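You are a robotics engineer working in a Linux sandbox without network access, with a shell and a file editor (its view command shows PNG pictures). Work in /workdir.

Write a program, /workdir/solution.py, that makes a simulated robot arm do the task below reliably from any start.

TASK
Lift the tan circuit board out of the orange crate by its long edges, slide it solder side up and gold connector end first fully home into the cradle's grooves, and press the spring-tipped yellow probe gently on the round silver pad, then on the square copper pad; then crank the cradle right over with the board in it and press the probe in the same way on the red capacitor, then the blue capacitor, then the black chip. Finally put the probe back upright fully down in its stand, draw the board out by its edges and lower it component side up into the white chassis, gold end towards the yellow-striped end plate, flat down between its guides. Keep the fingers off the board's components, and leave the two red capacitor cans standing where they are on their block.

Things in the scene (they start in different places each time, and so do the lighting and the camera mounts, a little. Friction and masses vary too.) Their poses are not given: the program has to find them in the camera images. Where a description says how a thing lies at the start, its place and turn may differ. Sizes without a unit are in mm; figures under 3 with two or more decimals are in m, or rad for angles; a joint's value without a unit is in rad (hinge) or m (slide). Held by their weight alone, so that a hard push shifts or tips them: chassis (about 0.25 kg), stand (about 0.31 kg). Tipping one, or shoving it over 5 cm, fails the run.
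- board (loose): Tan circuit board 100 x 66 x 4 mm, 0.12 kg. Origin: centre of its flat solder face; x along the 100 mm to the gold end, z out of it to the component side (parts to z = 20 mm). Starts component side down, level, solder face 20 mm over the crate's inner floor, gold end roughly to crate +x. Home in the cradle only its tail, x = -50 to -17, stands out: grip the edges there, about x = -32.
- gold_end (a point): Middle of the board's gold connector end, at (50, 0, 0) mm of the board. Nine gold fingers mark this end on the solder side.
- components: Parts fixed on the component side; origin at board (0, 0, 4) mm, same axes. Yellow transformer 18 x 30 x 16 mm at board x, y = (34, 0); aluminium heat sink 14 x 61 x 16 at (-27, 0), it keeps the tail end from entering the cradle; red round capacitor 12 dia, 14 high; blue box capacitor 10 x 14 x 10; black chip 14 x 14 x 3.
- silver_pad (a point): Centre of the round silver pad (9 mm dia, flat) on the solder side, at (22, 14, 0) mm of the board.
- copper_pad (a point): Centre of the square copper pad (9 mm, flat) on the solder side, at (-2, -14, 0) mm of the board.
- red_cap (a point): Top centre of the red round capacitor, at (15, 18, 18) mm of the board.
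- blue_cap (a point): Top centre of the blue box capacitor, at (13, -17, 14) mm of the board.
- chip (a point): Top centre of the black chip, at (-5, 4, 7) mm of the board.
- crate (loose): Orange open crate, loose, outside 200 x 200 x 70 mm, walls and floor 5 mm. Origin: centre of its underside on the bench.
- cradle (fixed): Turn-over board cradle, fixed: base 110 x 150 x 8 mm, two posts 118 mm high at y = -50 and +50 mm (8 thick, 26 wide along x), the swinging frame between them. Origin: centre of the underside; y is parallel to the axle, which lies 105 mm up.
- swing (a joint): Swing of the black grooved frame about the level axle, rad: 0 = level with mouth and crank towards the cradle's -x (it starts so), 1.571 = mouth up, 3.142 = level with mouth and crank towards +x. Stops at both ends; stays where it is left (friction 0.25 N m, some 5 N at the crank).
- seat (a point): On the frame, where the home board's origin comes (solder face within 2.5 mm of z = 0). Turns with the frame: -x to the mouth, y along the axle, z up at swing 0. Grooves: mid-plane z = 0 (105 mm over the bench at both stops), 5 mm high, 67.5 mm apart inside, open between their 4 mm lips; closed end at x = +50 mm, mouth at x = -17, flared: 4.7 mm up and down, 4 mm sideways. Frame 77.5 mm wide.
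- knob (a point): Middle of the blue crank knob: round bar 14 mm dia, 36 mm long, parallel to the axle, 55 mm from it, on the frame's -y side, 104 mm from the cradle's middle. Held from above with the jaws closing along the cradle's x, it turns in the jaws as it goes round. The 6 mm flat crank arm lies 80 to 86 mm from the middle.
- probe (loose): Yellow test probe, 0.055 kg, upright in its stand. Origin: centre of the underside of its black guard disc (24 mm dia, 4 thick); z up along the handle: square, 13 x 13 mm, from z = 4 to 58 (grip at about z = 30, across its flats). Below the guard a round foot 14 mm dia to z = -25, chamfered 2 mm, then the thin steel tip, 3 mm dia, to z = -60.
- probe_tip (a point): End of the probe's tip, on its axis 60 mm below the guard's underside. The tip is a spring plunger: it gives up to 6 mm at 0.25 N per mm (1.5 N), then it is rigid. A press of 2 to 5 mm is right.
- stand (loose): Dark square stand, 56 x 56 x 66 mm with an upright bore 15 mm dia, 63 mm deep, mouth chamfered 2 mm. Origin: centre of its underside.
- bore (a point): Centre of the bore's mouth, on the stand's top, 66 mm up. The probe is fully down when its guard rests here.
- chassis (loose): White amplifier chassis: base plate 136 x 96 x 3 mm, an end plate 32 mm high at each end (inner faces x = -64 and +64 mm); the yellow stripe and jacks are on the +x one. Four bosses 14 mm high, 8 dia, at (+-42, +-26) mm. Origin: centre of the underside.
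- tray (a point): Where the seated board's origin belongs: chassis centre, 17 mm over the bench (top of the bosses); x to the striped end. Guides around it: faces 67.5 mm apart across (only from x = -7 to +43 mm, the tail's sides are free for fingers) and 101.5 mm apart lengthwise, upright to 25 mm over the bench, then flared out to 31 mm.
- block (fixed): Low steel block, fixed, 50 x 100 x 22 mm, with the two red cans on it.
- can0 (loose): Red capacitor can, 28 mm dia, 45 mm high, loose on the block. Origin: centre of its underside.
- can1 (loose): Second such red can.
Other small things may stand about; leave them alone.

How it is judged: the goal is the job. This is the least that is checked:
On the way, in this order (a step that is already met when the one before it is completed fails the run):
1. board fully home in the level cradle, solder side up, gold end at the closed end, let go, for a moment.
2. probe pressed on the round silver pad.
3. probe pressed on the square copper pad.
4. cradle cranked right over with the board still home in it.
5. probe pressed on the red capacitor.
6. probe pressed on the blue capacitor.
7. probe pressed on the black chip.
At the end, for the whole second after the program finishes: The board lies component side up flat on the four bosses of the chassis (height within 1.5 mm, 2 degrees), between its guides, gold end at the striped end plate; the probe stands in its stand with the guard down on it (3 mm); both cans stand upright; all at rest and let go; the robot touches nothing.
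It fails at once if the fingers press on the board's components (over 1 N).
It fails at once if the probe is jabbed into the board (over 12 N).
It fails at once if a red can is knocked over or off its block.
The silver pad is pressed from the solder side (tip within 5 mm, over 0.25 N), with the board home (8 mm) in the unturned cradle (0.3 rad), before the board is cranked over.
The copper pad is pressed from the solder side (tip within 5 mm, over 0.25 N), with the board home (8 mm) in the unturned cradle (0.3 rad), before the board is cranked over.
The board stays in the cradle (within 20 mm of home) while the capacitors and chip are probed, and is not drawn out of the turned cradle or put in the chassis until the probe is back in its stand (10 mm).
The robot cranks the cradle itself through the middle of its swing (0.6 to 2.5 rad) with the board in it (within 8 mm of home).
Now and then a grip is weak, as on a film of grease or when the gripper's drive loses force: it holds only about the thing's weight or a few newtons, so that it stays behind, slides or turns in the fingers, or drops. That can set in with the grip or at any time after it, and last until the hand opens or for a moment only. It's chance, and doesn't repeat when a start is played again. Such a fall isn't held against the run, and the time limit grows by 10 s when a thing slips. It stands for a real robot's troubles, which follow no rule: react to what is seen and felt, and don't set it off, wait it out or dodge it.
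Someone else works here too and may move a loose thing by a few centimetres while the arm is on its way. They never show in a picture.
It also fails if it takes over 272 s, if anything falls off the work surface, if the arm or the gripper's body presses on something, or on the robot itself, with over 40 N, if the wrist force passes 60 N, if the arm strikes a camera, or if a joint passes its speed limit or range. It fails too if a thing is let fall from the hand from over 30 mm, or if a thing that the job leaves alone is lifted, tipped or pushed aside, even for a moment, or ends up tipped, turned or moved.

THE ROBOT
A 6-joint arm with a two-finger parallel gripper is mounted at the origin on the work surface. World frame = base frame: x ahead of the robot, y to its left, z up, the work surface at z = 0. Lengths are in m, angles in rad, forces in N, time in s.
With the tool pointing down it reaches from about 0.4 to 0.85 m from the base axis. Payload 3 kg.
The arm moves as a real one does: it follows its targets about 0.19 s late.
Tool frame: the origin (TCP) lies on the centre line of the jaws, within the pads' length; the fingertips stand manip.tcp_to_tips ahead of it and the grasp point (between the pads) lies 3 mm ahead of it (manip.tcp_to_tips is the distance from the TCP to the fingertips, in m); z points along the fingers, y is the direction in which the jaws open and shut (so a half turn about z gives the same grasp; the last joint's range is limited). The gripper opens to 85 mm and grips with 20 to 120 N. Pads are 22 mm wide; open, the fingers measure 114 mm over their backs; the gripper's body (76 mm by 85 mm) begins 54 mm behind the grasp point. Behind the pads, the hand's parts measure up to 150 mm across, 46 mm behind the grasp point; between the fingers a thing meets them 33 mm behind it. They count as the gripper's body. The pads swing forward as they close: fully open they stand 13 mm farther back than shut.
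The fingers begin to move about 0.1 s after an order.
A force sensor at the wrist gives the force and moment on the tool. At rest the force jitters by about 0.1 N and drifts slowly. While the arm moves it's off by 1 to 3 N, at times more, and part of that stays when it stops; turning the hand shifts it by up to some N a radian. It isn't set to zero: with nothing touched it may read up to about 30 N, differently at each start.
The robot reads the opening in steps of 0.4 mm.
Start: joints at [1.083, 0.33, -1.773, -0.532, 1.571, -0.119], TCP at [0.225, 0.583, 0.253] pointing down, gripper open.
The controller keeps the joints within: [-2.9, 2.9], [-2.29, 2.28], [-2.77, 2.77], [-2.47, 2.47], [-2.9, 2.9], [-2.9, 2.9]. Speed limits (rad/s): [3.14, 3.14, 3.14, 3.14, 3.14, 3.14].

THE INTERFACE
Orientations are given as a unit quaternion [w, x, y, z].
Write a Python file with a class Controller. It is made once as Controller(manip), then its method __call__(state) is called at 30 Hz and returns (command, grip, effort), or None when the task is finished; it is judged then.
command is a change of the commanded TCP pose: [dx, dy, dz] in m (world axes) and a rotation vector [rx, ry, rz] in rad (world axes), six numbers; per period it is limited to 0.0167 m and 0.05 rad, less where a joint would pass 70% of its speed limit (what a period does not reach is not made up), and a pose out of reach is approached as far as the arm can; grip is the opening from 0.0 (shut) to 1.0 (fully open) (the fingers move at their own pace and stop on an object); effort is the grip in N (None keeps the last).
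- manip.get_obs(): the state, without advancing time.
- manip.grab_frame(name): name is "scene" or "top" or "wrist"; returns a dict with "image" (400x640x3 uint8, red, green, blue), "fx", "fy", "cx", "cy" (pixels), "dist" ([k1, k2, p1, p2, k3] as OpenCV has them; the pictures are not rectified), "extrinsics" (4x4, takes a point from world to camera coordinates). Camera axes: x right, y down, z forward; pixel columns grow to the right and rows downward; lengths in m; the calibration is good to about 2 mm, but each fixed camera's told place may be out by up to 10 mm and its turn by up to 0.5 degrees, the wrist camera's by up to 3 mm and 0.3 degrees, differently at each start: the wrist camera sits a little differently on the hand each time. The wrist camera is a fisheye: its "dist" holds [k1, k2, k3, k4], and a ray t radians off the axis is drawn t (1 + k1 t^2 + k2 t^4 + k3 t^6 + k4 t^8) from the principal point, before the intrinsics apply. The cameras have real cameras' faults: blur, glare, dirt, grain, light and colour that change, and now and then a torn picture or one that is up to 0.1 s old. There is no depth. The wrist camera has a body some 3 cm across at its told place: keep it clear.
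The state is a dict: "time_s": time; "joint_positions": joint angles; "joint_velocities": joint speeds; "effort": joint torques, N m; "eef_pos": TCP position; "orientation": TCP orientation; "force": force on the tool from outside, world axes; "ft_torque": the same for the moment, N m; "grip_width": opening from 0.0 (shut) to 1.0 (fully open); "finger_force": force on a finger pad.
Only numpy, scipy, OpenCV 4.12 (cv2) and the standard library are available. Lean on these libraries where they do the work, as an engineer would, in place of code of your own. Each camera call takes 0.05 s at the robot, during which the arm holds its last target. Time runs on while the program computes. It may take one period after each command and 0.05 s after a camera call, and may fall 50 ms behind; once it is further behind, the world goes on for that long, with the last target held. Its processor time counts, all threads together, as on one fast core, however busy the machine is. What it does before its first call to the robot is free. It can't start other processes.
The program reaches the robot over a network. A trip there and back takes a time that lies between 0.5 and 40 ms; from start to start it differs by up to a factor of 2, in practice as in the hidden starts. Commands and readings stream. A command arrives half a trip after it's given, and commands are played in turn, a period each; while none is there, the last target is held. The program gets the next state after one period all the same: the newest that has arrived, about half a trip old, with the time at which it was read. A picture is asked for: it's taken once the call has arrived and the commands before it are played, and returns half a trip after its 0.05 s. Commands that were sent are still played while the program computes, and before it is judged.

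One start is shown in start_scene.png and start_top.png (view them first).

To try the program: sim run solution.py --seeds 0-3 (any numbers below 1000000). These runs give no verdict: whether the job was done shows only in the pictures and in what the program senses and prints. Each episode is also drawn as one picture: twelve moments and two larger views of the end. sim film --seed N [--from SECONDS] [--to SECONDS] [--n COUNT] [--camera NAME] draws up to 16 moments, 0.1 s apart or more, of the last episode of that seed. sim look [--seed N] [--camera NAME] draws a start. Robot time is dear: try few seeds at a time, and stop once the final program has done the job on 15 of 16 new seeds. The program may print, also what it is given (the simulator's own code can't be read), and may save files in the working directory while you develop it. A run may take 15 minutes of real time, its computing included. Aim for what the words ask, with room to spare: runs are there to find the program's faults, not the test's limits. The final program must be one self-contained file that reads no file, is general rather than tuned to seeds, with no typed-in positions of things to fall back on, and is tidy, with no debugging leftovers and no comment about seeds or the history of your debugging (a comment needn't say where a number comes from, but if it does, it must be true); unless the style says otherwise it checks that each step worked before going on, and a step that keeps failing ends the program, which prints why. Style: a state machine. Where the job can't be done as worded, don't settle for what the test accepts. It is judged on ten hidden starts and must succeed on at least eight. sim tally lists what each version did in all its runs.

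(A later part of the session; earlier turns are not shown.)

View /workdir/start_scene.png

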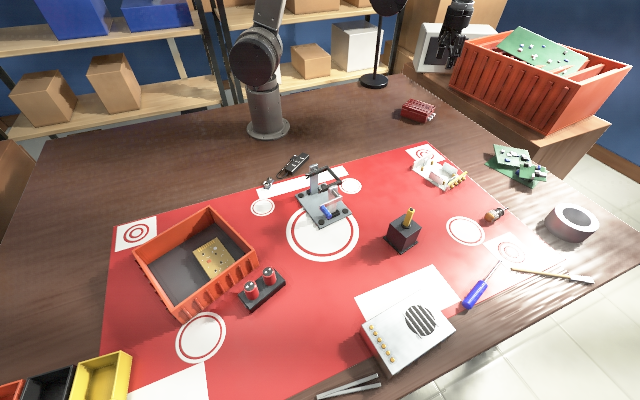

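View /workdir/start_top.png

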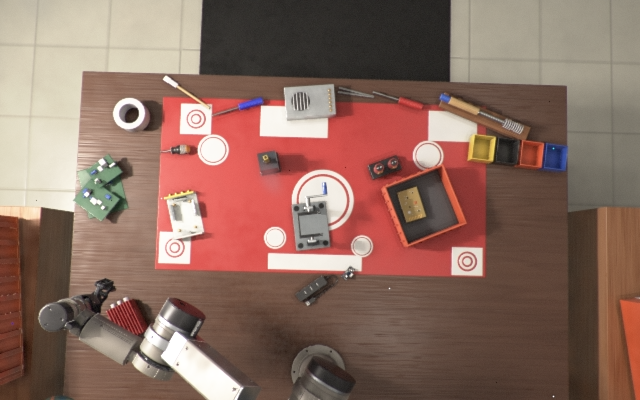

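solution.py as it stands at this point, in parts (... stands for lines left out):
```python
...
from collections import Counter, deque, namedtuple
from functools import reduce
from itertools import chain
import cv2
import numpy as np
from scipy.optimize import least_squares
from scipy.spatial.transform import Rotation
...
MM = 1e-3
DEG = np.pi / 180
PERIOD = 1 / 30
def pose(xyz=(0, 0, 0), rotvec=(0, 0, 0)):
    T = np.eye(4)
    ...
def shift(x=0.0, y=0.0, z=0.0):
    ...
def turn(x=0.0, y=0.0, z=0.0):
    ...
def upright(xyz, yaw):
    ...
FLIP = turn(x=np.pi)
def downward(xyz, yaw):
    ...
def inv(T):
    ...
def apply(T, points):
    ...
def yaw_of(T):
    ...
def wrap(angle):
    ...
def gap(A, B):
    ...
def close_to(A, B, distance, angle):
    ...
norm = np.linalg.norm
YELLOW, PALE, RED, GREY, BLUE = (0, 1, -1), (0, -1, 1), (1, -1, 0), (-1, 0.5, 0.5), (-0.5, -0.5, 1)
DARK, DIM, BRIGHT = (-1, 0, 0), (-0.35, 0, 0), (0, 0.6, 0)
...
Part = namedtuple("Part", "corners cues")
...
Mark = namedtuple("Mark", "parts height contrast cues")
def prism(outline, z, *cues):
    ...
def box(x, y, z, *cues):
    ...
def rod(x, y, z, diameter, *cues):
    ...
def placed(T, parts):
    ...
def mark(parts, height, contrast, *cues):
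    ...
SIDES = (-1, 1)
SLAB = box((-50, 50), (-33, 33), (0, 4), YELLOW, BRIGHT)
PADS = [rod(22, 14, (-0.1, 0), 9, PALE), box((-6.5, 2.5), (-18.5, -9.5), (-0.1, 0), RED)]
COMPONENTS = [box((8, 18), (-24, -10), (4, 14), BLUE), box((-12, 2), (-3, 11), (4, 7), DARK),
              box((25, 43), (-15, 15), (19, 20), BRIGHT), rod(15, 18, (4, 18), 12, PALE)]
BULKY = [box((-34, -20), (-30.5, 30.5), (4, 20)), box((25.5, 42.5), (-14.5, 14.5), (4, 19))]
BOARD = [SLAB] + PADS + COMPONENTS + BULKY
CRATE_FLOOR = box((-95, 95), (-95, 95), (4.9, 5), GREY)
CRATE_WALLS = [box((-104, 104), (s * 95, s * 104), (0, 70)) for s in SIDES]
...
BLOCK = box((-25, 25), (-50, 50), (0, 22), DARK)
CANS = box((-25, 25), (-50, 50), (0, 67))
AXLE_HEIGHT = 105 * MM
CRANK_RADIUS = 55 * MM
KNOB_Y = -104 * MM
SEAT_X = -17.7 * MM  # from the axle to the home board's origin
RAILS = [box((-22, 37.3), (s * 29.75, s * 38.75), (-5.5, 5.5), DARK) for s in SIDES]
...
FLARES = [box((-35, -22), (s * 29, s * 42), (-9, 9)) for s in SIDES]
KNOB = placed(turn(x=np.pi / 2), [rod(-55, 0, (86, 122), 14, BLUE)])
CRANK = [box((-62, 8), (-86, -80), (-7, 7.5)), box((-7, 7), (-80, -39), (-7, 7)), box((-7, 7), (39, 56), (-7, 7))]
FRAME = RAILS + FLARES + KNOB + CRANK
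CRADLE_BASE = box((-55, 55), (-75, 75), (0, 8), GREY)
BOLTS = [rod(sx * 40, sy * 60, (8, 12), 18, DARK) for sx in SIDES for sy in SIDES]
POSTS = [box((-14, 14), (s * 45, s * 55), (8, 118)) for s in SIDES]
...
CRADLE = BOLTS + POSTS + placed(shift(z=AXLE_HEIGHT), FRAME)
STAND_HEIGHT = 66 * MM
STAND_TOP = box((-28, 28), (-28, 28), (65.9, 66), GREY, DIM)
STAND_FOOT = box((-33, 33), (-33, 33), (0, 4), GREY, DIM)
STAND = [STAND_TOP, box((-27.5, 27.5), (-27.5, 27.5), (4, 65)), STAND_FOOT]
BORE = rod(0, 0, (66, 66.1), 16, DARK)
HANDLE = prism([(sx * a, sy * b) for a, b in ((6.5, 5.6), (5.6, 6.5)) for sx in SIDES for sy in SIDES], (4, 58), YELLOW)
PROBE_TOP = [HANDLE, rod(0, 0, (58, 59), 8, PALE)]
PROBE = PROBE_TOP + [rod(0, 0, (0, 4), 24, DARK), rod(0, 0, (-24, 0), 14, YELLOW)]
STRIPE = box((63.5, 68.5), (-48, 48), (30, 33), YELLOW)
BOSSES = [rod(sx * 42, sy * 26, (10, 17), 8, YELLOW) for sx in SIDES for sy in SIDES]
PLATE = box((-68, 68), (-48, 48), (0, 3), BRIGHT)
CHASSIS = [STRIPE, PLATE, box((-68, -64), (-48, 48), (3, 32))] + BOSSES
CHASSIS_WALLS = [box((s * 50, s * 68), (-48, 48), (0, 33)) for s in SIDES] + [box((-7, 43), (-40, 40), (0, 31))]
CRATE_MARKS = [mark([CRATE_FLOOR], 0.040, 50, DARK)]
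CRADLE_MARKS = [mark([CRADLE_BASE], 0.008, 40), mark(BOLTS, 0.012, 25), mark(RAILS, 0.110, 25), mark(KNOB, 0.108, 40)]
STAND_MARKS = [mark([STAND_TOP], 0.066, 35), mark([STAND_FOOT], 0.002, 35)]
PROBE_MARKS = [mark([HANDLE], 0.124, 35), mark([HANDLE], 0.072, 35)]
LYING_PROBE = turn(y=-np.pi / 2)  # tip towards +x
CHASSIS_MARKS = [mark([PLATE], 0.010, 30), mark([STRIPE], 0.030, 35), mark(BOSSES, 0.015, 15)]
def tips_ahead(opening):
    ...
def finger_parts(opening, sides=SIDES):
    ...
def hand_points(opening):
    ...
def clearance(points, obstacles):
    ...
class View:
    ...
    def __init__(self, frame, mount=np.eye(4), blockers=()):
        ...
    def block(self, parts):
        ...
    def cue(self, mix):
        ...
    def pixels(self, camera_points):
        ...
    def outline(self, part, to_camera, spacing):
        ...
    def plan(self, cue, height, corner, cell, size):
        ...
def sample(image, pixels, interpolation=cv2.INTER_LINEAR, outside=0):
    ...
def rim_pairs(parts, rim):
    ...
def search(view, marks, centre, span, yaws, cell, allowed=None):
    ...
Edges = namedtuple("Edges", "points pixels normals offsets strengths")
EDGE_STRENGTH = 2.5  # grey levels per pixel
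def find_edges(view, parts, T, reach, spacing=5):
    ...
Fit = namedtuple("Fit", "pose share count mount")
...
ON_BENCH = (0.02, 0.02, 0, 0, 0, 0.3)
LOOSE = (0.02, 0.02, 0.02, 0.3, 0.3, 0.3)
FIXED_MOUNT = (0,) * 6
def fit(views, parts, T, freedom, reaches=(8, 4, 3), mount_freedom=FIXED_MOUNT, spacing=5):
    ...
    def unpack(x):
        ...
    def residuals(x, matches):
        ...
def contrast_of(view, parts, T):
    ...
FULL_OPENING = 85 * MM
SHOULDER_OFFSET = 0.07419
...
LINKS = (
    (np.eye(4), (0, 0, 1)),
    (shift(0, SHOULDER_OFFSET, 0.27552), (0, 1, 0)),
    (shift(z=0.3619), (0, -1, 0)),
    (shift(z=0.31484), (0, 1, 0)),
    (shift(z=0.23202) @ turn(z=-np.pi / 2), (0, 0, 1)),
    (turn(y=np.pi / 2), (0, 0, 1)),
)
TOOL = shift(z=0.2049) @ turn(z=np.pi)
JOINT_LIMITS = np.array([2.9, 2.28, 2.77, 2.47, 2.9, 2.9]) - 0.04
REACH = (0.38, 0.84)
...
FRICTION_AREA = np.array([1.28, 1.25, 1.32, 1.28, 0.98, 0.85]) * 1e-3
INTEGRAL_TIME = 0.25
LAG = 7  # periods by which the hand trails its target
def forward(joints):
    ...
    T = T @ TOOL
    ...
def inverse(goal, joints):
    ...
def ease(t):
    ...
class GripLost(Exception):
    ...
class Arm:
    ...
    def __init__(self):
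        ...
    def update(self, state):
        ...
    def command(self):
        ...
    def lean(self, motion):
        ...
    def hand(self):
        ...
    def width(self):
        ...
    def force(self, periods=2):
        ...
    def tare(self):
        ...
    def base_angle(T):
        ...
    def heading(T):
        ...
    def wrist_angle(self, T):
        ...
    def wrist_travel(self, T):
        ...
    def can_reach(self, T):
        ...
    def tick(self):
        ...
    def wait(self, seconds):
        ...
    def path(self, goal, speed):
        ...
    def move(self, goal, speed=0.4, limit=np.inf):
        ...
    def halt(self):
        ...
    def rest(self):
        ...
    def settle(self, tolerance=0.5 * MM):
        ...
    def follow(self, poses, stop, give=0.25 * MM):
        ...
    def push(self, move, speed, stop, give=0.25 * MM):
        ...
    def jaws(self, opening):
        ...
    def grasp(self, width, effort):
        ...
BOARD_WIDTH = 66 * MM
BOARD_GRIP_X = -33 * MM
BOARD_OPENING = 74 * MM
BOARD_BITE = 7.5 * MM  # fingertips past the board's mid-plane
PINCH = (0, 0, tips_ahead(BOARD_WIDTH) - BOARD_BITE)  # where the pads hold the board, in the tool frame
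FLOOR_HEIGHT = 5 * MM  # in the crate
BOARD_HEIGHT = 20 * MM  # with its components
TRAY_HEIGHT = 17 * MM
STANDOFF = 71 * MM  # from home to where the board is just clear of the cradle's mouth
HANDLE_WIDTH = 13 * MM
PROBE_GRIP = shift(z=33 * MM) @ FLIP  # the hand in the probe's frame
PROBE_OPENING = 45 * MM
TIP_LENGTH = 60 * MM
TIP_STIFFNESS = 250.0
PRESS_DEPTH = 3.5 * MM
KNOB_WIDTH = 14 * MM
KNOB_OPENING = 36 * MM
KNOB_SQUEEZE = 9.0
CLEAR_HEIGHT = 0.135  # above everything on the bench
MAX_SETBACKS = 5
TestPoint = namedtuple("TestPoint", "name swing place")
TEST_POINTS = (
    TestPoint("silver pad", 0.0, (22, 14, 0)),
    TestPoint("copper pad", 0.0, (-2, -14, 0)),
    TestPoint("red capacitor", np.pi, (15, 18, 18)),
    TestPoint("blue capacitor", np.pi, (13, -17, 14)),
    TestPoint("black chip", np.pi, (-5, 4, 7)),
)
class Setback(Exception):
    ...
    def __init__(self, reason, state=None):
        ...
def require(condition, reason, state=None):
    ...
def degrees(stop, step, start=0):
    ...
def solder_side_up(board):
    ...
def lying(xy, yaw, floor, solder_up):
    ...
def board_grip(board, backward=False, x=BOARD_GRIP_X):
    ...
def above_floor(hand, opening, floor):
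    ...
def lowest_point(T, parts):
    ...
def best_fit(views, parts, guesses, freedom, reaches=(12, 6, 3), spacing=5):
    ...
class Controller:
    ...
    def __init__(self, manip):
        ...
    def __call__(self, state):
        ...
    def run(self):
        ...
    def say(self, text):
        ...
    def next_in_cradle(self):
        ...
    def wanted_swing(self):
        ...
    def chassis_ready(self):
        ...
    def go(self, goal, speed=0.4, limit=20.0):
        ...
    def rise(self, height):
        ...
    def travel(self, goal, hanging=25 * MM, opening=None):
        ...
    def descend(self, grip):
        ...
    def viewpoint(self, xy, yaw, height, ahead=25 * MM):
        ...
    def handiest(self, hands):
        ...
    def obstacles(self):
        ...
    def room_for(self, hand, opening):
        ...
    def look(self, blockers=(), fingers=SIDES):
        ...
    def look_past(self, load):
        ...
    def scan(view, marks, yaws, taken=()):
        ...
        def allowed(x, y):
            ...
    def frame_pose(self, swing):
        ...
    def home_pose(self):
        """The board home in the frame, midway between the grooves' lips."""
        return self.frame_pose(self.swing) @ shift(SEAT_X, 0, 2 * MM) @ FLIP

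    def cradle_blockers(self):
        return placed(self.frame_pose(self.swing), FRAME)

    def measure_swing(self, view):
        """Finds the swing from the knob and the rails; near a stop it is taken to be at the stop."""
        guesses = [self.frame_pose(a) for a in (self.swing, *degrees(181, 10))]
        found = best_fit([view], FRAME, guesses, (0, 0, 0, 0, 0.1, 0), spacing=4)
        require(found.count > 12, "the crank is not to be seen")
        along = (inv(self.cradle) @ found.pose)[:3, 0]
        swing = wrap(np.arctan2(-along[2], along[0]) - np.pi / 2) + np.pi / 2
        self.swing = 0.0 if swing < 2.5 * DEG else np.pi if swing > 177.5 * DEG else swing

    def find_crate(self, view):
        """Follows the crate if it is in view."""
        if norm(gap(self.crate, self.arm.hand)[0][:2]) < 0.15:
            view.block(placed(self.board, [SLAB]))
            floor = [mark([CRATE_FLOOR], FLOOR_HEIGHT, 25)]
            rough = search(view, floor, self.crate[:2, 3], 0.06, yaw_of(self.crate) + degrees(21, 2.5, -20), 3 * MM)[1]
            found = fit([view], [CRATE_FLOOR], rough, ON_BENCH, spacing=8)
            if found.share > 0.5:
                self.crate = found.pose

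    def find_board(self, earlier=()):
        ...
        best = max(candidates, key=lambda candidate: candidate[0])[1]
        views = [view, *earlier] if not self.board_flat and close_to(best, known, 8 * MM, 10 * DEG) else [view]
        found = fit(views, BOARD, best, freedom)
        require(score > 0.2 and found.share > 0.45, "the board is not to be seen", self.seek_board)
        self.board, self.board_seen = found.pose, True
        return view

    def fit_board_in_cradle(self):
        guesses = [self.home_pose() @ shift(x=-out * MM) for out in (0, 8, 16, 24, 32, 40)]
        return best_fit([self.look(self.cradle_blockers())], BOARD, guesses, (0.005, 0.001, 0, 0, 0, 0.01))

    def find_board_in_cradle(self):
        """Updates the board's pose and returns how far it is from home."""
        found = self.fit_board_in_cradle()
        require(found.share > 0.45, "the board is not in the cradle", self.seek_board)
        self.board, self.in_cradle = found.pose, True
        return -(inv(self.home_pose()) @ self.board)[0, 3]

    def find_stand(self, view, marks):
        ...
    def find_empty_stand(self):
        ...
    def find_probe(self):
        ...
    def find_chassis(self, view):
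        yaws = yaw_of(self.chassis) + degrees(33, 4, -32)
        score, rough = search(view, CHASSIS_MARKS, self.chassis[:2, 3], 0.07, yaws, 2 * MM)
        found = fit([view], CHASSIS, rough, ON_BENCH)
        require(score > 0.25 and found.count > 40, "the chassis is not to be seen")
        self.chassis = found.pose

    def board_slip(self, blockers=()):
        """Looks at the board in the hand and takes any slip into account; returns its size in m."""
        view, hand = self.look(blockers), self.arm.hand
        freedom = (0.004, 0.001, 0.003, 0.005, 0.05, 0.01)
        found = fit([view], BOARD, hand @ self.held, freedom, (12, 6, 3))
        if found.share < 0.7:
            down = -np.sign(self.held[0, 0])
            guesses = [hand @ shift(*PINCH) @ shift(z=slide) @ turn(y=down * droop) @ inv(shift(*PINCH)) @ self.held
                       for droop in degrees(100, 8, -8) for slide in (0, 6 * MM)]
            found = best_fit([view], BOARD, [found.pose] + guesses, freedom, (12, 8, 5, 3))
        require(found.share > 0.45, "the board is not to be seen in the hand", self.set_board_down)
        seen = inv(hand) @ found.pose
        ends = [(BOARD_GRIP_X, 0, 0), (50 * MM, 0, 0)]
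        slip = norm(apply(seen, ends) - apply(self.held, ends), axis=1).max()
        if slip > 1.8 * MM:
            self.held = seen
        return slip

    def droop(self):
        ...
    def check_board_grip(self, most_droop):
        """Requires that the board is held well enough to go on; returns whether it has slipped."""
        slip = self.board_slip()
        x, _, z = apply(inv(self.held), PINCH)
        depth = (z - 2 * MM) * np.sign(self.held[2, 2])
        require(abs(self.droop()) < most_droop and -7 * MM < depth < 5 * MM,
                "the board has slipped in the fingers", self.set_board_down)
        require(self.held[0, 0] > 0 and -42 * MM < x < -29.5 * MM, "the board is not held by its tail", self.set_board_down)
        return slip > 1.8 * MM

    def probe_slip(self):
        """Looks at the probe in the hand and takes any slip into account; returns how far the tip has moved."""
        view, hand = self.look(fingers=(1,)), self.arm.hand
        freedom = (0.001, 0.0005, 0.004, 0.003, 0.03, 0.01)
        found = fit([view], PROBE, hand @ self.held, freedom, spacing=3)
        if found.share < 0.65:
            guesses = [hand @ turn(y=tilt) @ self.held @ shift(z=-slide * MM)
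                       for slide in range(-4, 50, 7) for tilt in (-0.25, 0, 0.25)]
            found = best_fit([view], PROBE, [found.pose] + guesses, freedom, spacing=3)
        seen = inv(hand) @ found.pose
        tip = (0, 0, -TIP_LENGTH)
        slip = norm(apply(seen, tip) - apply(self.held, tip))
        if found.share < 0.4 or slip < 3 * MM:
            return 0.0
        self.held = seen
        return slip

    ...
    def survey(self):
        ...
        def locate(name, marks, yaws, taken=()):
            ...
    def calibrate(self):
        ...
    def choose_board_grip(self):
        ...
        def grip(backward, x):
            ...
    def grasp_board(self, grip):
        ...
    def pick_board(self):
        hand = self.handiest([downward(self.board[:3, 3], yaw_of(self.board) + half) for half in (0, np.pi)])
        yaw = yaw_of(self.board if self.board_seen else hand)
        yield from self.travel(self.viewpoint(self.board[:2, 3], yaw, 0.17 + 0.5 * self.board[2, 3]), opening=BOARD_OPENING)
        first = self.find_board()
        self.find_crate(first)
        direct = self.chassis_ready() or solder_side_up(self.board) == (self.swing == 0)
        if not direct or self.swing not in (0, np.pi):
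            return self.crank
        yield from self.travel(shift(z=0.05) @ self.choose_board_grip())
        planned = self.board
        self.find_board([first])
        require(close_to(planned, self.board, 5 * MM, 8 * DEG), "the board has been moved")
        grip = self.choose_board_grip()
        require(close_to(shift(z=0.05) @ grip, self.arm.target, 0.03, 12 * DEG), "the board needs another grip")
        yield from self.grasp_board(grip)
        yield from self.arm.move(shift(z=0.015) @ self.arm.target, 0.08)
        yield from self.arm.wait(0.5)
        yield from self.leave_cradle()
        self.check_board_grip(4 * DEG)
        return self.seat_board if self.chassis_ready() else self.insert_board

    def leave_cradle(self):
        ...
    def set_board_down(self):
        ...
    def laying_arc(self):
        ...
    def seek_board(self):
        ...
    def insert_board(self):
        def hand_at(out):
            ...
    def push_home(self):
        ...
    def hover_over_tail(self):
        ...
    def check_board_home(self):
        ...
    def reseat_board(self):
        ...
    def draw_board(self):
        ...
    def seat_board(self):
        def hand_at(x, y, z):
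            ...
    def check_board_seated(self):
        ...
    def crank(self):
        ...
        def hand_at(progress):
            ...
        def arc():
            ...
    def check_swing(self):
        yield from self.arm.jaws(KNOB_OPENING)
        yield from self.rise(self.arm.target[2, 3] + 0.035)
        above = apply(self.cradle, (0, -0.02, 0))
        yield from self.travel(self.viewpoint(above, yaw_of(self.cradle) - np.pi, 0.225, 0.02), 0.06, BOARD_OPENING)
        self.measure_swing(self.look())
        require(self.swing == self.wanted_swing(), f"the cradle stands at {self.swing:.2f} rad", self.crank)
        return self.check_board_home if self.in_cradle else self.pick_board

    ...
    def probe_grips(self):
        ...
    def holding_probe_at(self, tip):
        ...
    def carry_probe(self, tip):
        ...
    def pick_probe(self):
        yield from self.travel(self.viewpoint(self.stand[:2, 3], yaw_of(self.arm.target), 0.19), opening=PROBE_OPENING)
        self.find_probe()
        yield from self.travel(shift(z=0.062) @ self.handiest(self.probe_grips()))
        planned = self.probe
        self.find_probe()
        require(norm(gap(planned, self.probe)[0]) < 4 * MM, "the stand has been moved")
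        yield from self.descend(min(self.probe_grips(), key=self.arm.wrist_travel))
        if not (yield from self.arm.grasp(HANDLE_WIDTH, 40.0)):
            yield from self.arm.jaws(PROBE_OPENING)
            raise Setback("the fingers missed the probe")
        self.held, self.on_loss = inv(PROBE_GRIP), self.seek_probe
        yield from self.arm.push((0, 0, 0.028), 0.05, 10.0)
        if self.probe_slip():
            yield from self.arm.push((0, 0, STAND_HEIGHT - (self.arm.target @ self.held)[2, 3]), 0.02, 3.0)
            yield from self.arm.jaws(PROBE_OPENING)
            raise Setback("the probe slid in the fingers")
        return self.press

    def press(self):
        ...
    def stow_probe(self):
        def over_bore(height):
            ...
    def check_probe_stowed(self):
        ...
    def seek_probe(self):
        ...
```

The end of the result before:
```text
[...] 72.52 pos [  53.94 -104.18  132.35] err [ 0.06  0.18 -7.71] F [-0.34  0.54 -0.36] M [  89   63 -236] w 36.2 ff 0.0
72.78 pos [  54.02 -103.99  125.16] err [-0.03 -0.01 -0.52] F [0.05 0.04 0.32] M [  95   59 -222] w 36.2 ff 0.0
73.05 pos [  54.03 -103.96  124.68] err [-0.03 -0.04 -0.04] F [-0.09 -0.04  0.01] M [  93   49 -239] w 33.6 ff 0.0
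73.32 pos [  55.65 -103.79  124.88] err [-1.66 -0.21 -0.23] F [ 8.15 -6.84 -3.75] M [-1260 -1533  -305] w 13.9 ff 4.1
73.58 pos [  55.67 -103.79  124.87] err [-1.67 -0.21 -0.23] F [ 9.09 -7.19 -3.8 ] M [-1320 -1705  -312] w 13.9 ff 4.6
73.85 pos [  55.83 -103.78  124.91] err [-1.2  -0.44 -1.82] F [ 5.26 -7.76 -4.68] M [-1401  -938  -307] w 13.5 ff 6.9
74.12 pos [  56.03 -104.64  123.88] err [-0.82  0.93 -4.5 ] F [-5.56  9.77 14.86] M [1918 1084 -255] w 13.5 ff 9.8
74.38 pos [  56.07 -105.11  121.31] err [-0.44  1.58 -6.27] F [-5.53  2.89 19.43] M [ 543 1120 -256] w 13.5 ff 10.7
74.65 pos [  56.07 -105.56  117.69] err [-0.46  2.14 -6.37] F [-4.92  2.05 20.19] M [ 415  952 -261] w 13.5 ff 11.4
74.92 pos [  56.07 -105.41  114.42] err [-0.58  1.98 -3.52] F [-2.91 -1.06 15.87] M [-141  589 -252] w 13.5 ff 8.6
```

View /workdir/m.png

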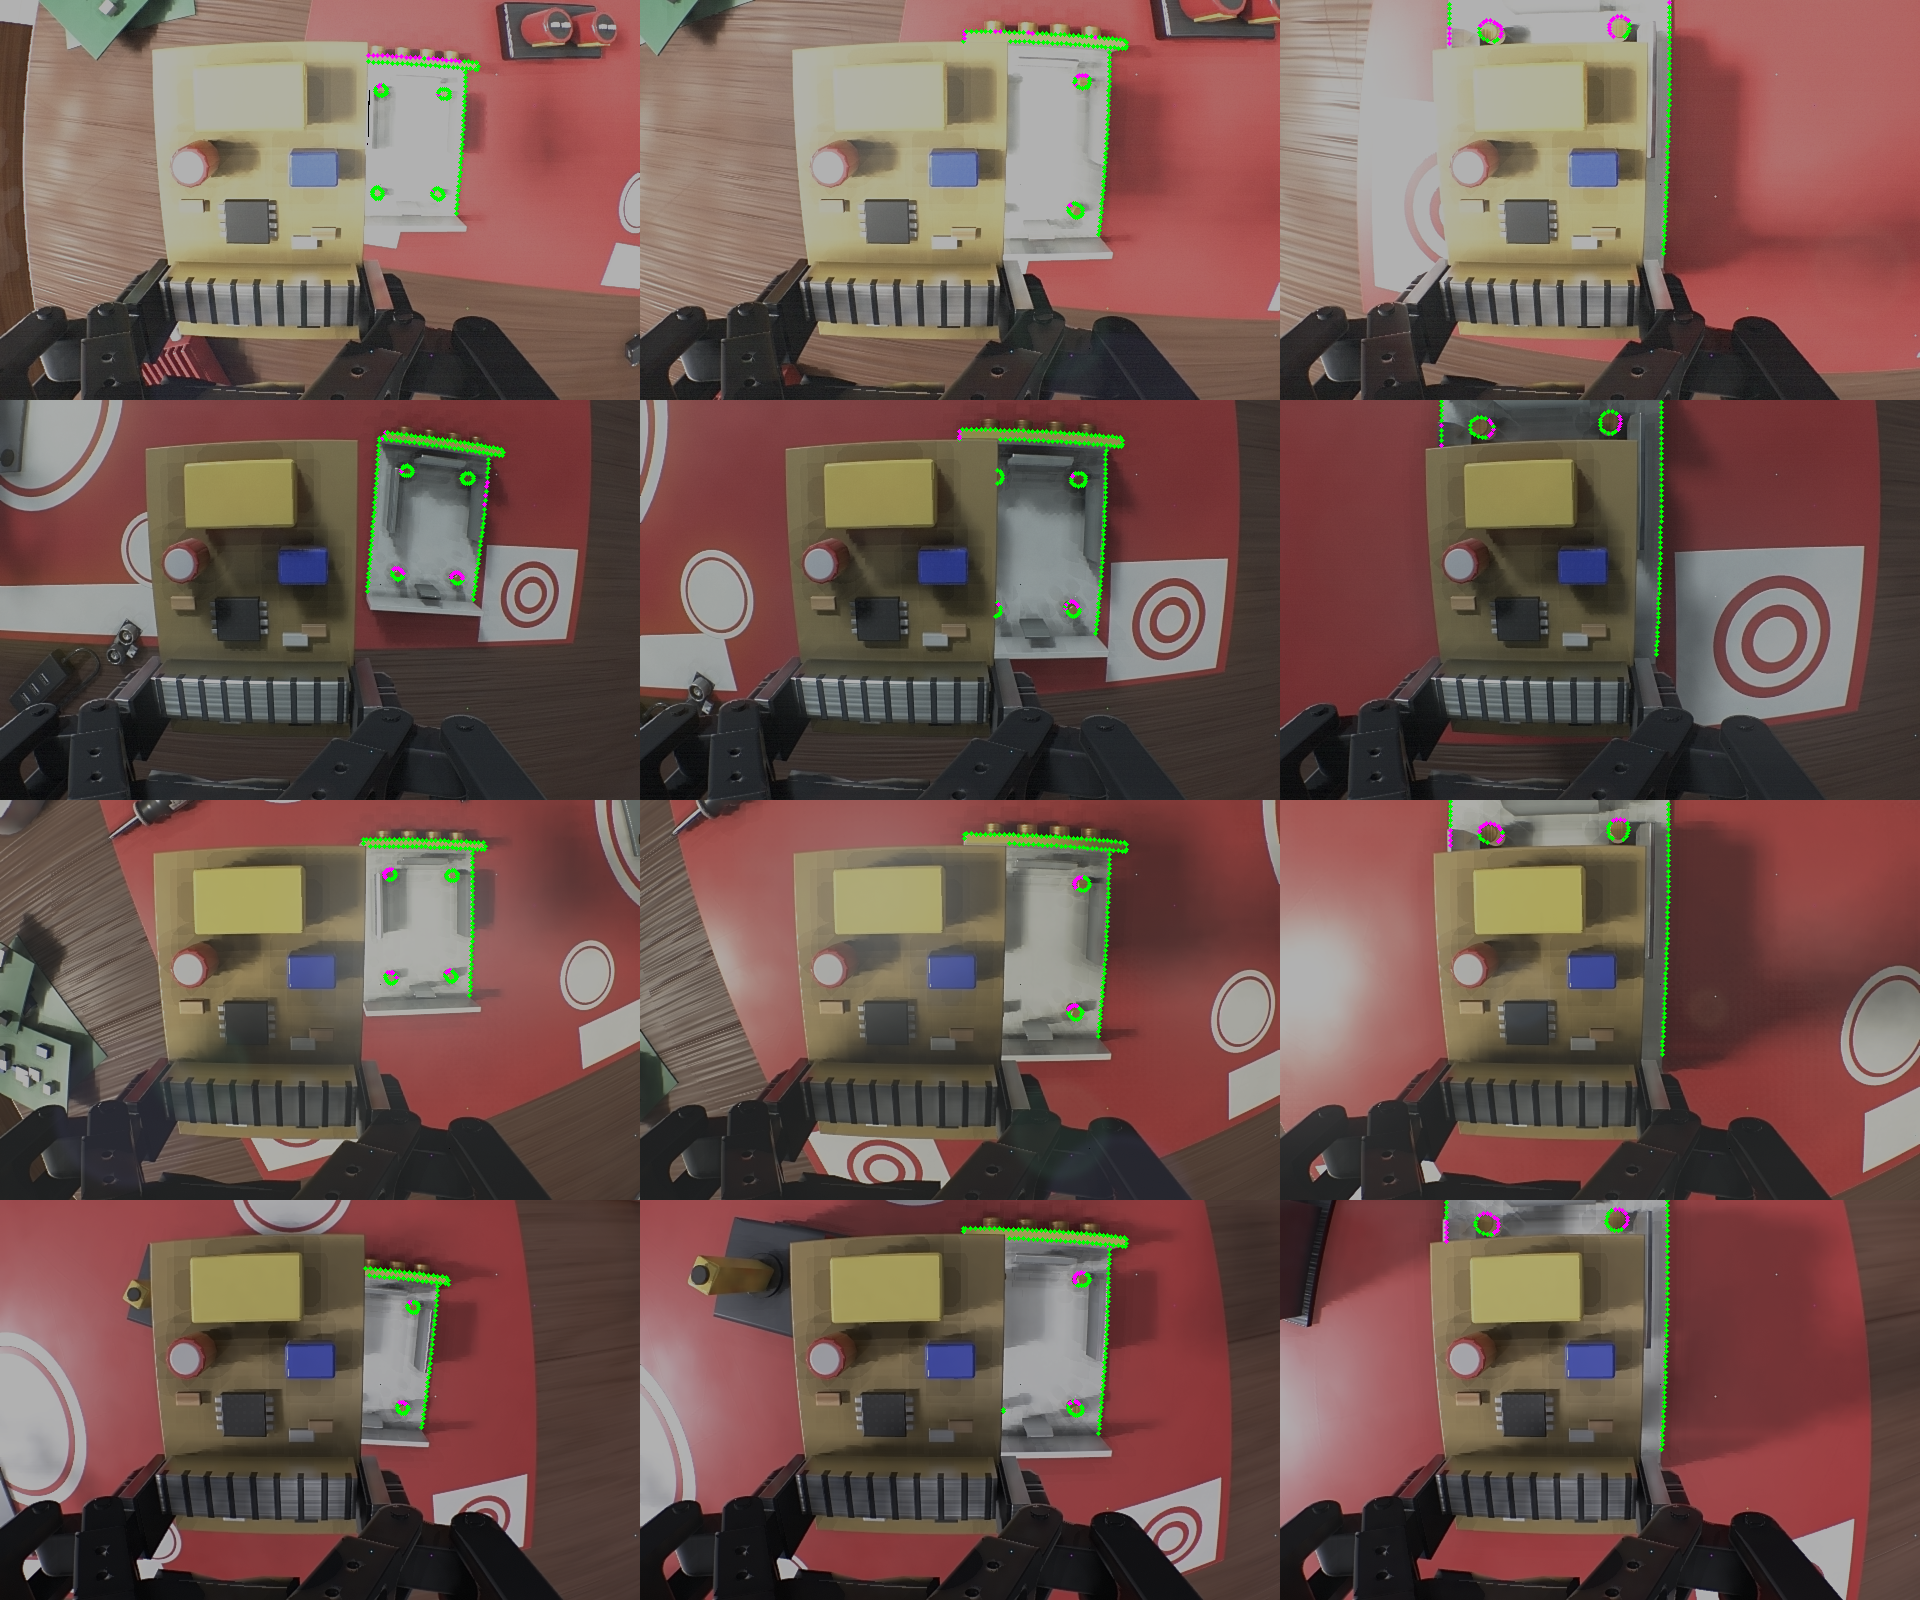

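```bash
cd /workdir; cat > t.py <<'E'
exec(open('dv.py').read())
ims=[]
for run in (1353537514,1353380364,1353478032,1353509187):
    fr,calls,log,said=load(run)
    cs=[c for c in calls if c[0] in('measure_swing',)][:20]; C=fr[-1]['cradle']
    sw=lambda T:(wrap(np.arctan2(-(inv(C)@T)[2,0],(inv(C)@T)[0,0])-np.pi/2)+np.pi/2)/DEG
    print(['%.1f %.2f %d'%(sw(c[4][0]),*c[4][1:3]) for c in cs[-5:]])
    c=max(cs,key=lambda c:c[4][1]*c[4][2]);v=view_of(fr,c);ims.append(draw(v,fr[c[1][0]]['f'],FRAME,c[4][0],2.5))
    print([(c[0],'%.2f'%c[4][1],c[4][2],(inv(C@shift(z=.105)@turn(y=fr[c[1][0]]['swing']))@c[4][0])[:3,3]*1e3) for c in calls if c[0]=='fit_board_in_cradle'][::6])
    print([('%.2f'%c[4][1],c[4][2],((inv(fr[c[1][0]]['hand']@fr[c[1][0]]['held'])@c[4][0])@[0,0,-.06,1])[:3]*1e3+(0,0,60)) for c in calls if c[0]=='probe_slip'])
    print([('%.2f'%c[4][1],full(inv(fr[c[1][0]]['hand']@fr[c[1][0]]['held'])@c[4][0])) for c in calls if c[0]=='board_slip'][:8])
    print([('%.2f'%c[4][1],show(c[4][0])) for c in calls if c[0]=='find_crate'])
tile(ims,2)
E
python3 t.py
```

View /workdir/m.png

```text
['152.0 0.37 59', '166.3 0.59 101', '179.2 0.73 123', '179.3 0.73 123', '179.4 0.73 123']
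[('fit_board_in_cradle', '0.94', 85, array([-17.09,  -0.11,   2.  ])), ('fit_board_in_cradle', '0.91', 146, array([-18.57,  -0.15,   2.  ])), ('fit_board_in_cradle', '0.91', 146, array([-18.57,  -0.15,   2.  ]))]
[('0.81', 91, array([-0.25,  0.2 , -0.11])), ('0.81', 91, array([-0.29,  0.15,  0.09])), ('0.79', 89, array([-0.34,  0.21,  0.07])), ('0.86', 95, array([-0.42,  0.32, -0.48])), ('0.86', 96, array([-0.42,  0.21, -0.04])), ('0.72', 84, array([1.54, 0.01, 0.39])), ('0.77', 87, array([-0.06,  0.06, -0.04])), ('0.75', 85, array([ 0.12,  0.22, -0.4 ])), ('0.78', 90, array([0.48, 0.08, 0.51])), ('0.78', 88, array([-0.66,  0.14, -0.24])), ('0.78', 86, array([-1.08,  0.06, -0.36]))]
[('0.80', '(0.6 0.3 0.3 r [-0.11 -0.83 -0.03])'), ('0.92', '(0.1 0.4 0.5 r [ 0.29 -0.27  0.1 ])'), ('0.94', '(0.1 0.4 0.6 r [ 0.21 -0.44  0.15])'), ('0.94', '(0.2 0.4 0.0 r [0.23 0.36 0.2 ])'), ('0.84', '(-0.1 -0.2 -0.5 r [ 0.59 -0.12 -0.  ])'), ('0.76', '(0.2 -0.3 0.0 r [ 0.55 -0.18  0.04])'), ('0.83', '(0.1 -0.3 -0.2 r [ 0.53 -0.04 -0.11])'), ('0.75', '(0.2 -0.3 0.1 r [ 0.57 -0.15  0.05])')]
[('1.00', '(443.8 -316.2 0.0 yaw 17.26)')]
['152.6 0.34 54', '153.2 0.35 55', '165.5 0.49 85', '178.9 0.48 81', '179.0 0.48 80']
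[('fit_board_in_cradle', '0.98', 88, array([-17.25,  -0.21,   2.  ])), ('fit_board_in_cradle', '0.85', 136, array([-18.37,  -0.13,   2.  ])), ('fit_board_in_cradle', '0.85', 136, array([-18.37,  -0.13,   2.  ]))]
[('0.83', 91, array([-0.2 ,  0.13, -0.37])), ('0.78', 86, array([-0.34, -0.03,  0.19])), ('0.77', 86, array([-0.8 , -0.1 ,  0.35])), ('0.74', 82, array([-0.49, -0.05,  0.14])), ('0.77', 82, array([-0.57,  0.06, -0.75])), ('0.76', 85, array([-0.09,  0.25,  0.9 ])), ('0.72', 78, array([-0.26,  0.2 ,  0.19])), ('0.69', 74, array([-0.18,  0.44, -0.37])), ('0.70', 76, array([ 0.03,  0.25, -0.05])), ('0.64', 73, array([-0.  ,  0.17,  1.09])), ('0.62', 70, array([-0.09,  0.24,  2.17])), ('0.18', 16, array([-20.21,  -0.18,   1.95])), ('0.64', 74, array([-0.01,  0.13,  1.43])), ('0.29', 33, array([15.56, -0.67, 11.57])), ('0.15', 14, array([-24.9 ,   0.22,   1.31])), ('0.64', 71, array([-0.13,  0.17,  0.73])), ('0.23', 31, array([22.96, -0.1 , -0.38])), ('0.12', 9, array([-24.71,   0.03,  -8.12])), ('0.32', 30, array([-5.45,  0.71, -9.2 ])), ('0.20', 27, array([23.77, -0.05, -0.58])), ('0.14', 10, array([-24.86,   0.22, -10.56])), ('0.23', 22, array([ -2.54,   0.32, -12.31])), ('0.09', 11, array([ 24.96,  -0.32, -11.01])), ('0.17', 12, array([-25.36,   0.04, -21.4 ])), ('0.20', 20, array([  2.44,   0.06, -23.21])), ('0.11', 14, array([ 28.64,  -0.55, -20.73])), ('0.16', 11, array([-27.17,   0.25, -24.08])), ('0.17', 17, array([  0.49,   0.06, -26.5 ])), ('0.09', 12, array([ 30.8 ,  -0.22, -21.94])), ('0.11', 7, array([-30.  ,   0.29, -28.15])), ('0.16', 16, array([  0.33,   0.26, -27.6 ])), ('0.12', 15, array([ 34.19,  -0.83, -39.66])), ('0.08', 5, array([-32.79,   0.22, -37.53])), ('0.16', 16, array([ -0.94,   0.41, -29.8 ])), ('0.10', 13, array([ 34.17,  -0.51, -41.08])), ('0.62', 71, array([0.06, 0.08, 1.36])), ('0.64', 72, array([0.08, 0.12, 2.61])), ('0.14', 13, array([-25.12,  -0.12,   3.08])), ('0.57', 67, array([ 1.18, -0.28,  3.58])), ('0.28', 31, array([18.16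, -0.41, 12.  ])), ('0.14', 13, array([-24.95,   0.21,   1.25])), ('0.62', 71, array([-0.03,  0.09,  0.99])), ('0.19', 25, array([23.68,  0.21, -0.33])), ('0.13', 10, array([-24.05,  -0.05,  -6.9 ])), ('0.64', 71, array([-0.22,  0.19,  0.27])), ('0.15', 19, array([25.35, -0.37, -9.91])), ('0.12', 9, array([-25.57,   0.22,  -9.16])), ('0.12', 12, array([  0.89,  -0.29, -15.7 ])), ('0.12', 15, array([ 27.03,  -0.6 , -12.42])), ('0.15', 10, array([-27.78,  -0.06, -23.1 ])), ('0.15', 15, array([  1.12,   0.02, -25.02])), ('0.14', 19, array([ 28.54,  -0.05, -17.51])), ('0.13', 9, array([-28.63,   0.16, -25.45])), ('0.13', 13, array([  0.27,   0.13, -26.92])), ('0.13', 17, array([ 30.32,   0.42, -18.99])), ('0.11', 7, array([-30.73,   0.29, -31.42])), ('0.13', 13, array([ -0.39,   0.26, -28.31])), ('0.08', 11, array([ 30.91,   0.52, -26.53])), ('0.12', 7, array([-33.49,   0.15, -39.22])), ('0.07', 7, array([  0.26,  -0.06, -49.89])), ('0.02', 2, array([ 33.99,  -0.05, -40.63]))]
[('0.99', '(0.5 0.1 0.3 r [ 0.16 -0.19  0.19])'), ('0.98', '(0.5 0.3 0.3 r [ 0.01 -0.33  0.15])'), ('0.98', '(0.5 0.2 0.3 r [-0.05 -0.37  0.21])'), ('0.98', '(0.5 0.2 0.3 r [-0.06 -0.29  0.21])'), ('0.87', '(0.4 -0.2 0.1 r [ 0.07 -0.67 -0.22])'), ('0.81', '(0.7 -0.3 -0.7 r [-0.11 -0.16 -0.23])'), ('0.90', '(0.6 -0.2 -0.3 r [ 0.2   0.17 -0.25])'), ('0.83', '(0.6 -0.2 -0.3 r [ 0.1   0.13 -0.22])')]
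[('1.00', '(554.1 338.5 0.0 yaw 8.80)')]
['152.3 0.36 58', '167.6 0.64 110', '179.7 0.79 132', '179.6 0.79 133', '179.7 0.78 131']
[('fit_board_in_cradle', '0.95', 83, array([-17.23,  -0.13,   2.  ])), ('fit_board_in_cradle', '0.87', 139, array([-18.61,  -0.15,   2.  ])), ('fit_board_in_cradle', '0.92', 145, array([-18.6 ,  -0.12,   2.  ]))]
[('0.82', 88, array([-1.38,  0.07, -0.48])), ('0.81', 88, array([-0.9 ,  0.14,  0.11])), ('0.83', 90, array([-1.07,  0.04, -0.  ])), ('0.86', 92, array([-1.05,  0.08, -0.44])), ('0.83', 90, array([-1.32,  0.12, -1.01])), ('0.80', 86, array([-0.14,  0.27, -0.34])), ('0.39', 41, array([ 0.35,  0.29, -2.08])), ('0.37', 40, array([ 0.31,  0.45, -2.64])), ('0.22', 19, array([-20.48,  -0.55,   2.6 ])), ('0.39', 42, array([ 0.45,  0.25, -1.63])), ('0.16', 18, array([17.47, -0.45, 10.12])), ('0.15', 13, array([-22.93,   0.13,   0.03])), ('0.39', 41, array([ 0.18,  0.32, -2.28])), ('0.21', 28, array([22.72,  0.68, -1.38])), ('0.08', 7, array([-23.81,   0.55,  -3.15])), ('0.38', 40, array([-0.48,  0.42, -2.92])), ('0.22', 29, array([22.28,  0.68, -1.79])), ('0.04', 3, array([-24.4 ,   0.2 , -10.84])), ('0.12', 12, array([ -4.16,   0.12, -12.95])), ('0.13', 17, array([ 28.24,   0.03, -12.17])), ('0.00', 0, array([-28.95,  -0.  , -20.36])), ('0.07', 7, array([ -0.11,   0.27, -21.94])), ('0.12', 16, array([ 30.06,   0.07, -21.41])), ('0.00', 0, array([-30.68,   0.  , -27.15])), ('0.12', 12, array([ -0.32,   0.3 , -29.16])), ('0.11', 14, array([ 29.97,   0.09, -22.66])), ('0.07', 5, array([-31.58,   0.18, -35.22])), ('0.13', 13, array([ -0.79,   0.46, -31.5 ])), ('0.07', 9, array([ 34.27,   0.52, -34.02])), ('0.08', 5, array([-33.47,   0.24, -40.58])), ('0.08', 9, array([  0.64,   1.16, -41.18])), ('0.05', 6, array([ 34.31,  -0.08, -38.18])), ('0.77', 84, array([-0.24,  0.27, -1.16])), ('0.80', 87, array([-0.14,  0.33, -0.47])), ('0.81', 88, array([-0.04,  0.12,  0.1 ])), ('0.80', 86, array([-0.38,  0.23, -0.7 ]))]
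[('0.99', '(0.6 0.1 0.5 r [-0.18 -0.62 -0.04])'), ('0.98', '(0.6 0.2 0.7 r [-0.3  -0.44 -0.09])'), ('0.98', '(0.6 0.2 0.7 r [-0.25 -0.84  0.02])'), ('0.96', '(0.6 0.2 0.2 r [-0.35 -0.11  0.06])'), ('0.93', '(-0.4 -0.1 -0.2 r [ 0.44 -0.13 -0.11])'), ('0.83', '(-0.2 -0.1 -0.3 r [0.39 0.07 0.05])'), ('0.91', '(-0.3 -0.2 -0.1 r [0.22 0.07 0.01])'), ('0.87', '(-0.2 -0.1 -0.4 r [0.52 0.01 0.07])')]
[('1.00', '(461.2 -237.9 0.0 yaw -1.07)')]
['152.5 0.42 66', '166.4 0.60 104', '166.8 0.60 105', '178.7 0.63 108', '178.7 0.63 108']
[('fit_board_in_cradle', '0.99', 90, array([-17.31,   0.1 ,   2.  ])), ('fit_board_in_cradle', '0.90', 144, array([-18.71,   0.23,   2.  ])), ('fit_board_in_cradle', '0.89', 143, array([-18.74,   0.2 ,   2.  ]))]
[('0.70', 81, array([0.09, 0.07, 0.38])), ('0.76', 88, array([0.24, 0.29, 0.1 ])), ('0.77', 89, array([0.18, 0.31, 0.1 ])), ('0.79', 92, array([0.35, 0.15, 0.14])), ('0.76', 87, array([ 0.31,  0.23, -0.35])), ('0.68', 80, array([1.77, 0.1 , 1.09])), ('0.64', 74, array([ 0.65, -0.15,  2.14])), ('0.64', 75, array([ 0.67, -0.17,  2.77])), ('0.37', 34, array([-12.18,   0.38,  -1.08])), ('0.64', 74, array([ 0.61, -0.17,  2.33])), ('0.38', 42, array([14.92, -0.54, 10.5 ])), ('0.20', 17, array([-20.43,   0.74,  -2.43])), ('0.70', 76, array([-1.64,  0.45, -1.29])), ('0.34', 46, array([21.68, -0.6 ,  0.67])), ('0.41', 34, array([-15.79,   0.8 , -12.19])), ('0.37', 36, array([ -1.02,   0.25, -10.98])), ('0.18', 23, array([22.85, -0.77, -9.9 ])), ('0.41', 34, array([-16.33,   1.  , -13.96])), ('0.37', 37, array([ -1.68,   0.22, -12.66])), ('0.16', 21, array([ 24.57,  -0.36, -10.67])), ('0.24', 18, array([-23.23,   0.4 , -18.58])), ('0.24', 24, array([ -1.47,   0.09, -17.43])), ('0.11', 15, array([ 30.01,  -0.28, -20.82])), ('0.21', 15, array([-26.65,   0.44, -23.38])), ('0.31', 30, array([ -1.67,  -0.35, -26.91])), ('0.13', 18, array([ 31.21,   0.01, -25.35])), ('0.21', 14, array([-30.82,   0.3 , -28.9 ])), ('0.30', 29, array([ -2.08,  -0.15, -28.67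])), ('0.14', 19, array([ 31.02,  -0.6 , -28.54])), ('0.19', 12, array([-33.  ,   0.5 , -32.56])), ('0.20', 20, array([  0.07,   0.01, -40.92])), ('0.07', 9, array([ 38.05,  -0.03, -46.09])), ('0.70', 79, array([ 1.45,  0.54, -0.18])), ('0.62', 72, array([ 0.75, -0.24,  1.87])), ('0.62', 73, array([ 0.81, -0.2 ,  2.12])), ('0.34', 32, array([-12.71,   0.34,  -1.  ])), ('0.62', 73, array([ 0.79, -0.18,  2.05])), ('0.31', 33, array([17.12, -0.47, 11.  ])), ('0.21', 18, array([-20.57,   0.76,  -2.31])), ('0.69', 74, array([-1.41,  0.53, -1.66])), ('0.33', 44, array([20.33, -0.58,  0.65])), ('0.37', 30, array([-15.28,   0.49, -11.21])), ('0.68', 71, array([-1.97,  0.46, -2.19])), ('0.19', 25, array([ 27.06,  -1.09, -10.42])), ('0.19', 15, array([-18.86,   0.47, -13.99])), ('0.35', 36, array([  1.18,  -0.43, -13.08])), ('0.19', 24, array([ 27.59,  -1.09, -11.19])), ('0.16', 12, array([-23.75,   0.43, -18.7 ])), ('0.28', 29, array([ -0.11,  -0.11, -16.69])), ('0.19', 25, array([ 28.57,  -0.13, -18.08])), ('0.16', 11, array([-27.06,   0.43, -23.33])), ('0.24', 24, array([ -1.71,   0.19, -22.63])), ('0.18', 24, array([ 27.81,  -0.11, -19.27])), ('0.15', 10, array([-31.13,   0.4 , -28.75])), ('0.17', 17, array([ -0.71,  -0.72, -40.86])), ('0.12', 17, array([ 30.42,   1.1 , -31.22])), ('0.20', 12, array([-34.34,   0.51, -33.52])), ('0.18', 19, array([  1.94,  -0.52, -46.06])), ('0.10', 14, array([ 31.4 ,   1.59, -40.59])), ('0.77', 85, array([-1.55,  0.15,  0.14])), ('0.74', 82, array([-1.5 ,  0.11, -0.1 ]))]
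[('0.91', '(0.1 0.0 0.9 r [0.53 1.43 0.4 ])'), ('0.99', '(0.5 0.3 0.5 r [ 0.14 -0.66 -0.15])'), ('0.82', '(-0.3 -0.1 -2.4 r [-0.07  3.58 -0.48])'), ('0.98', '(0.6 0.3 2.7 r [-0.17 -4.11  0.38])'), ('0.97', '(-0.0 -0.0 0.0 r [ 0.16 -0.17  0.04])'), ('0.99', '(0.0 0.0 -0.1 r [ 0.14 -0.05  0.06])'), ('0.91', '(0.6 -0.3 -0.4 r [ 0.53 -0.12 -0.05])'), ('0.86', '(0.7 -0.2 -0.6 r [0.46 0.11 0.02])')]
[('0.98', '(539.3 354.5 0.0 yaw 66.02)'), ('1.00', '(539.8 354.0 0.0 yaw 66.03)')]
```

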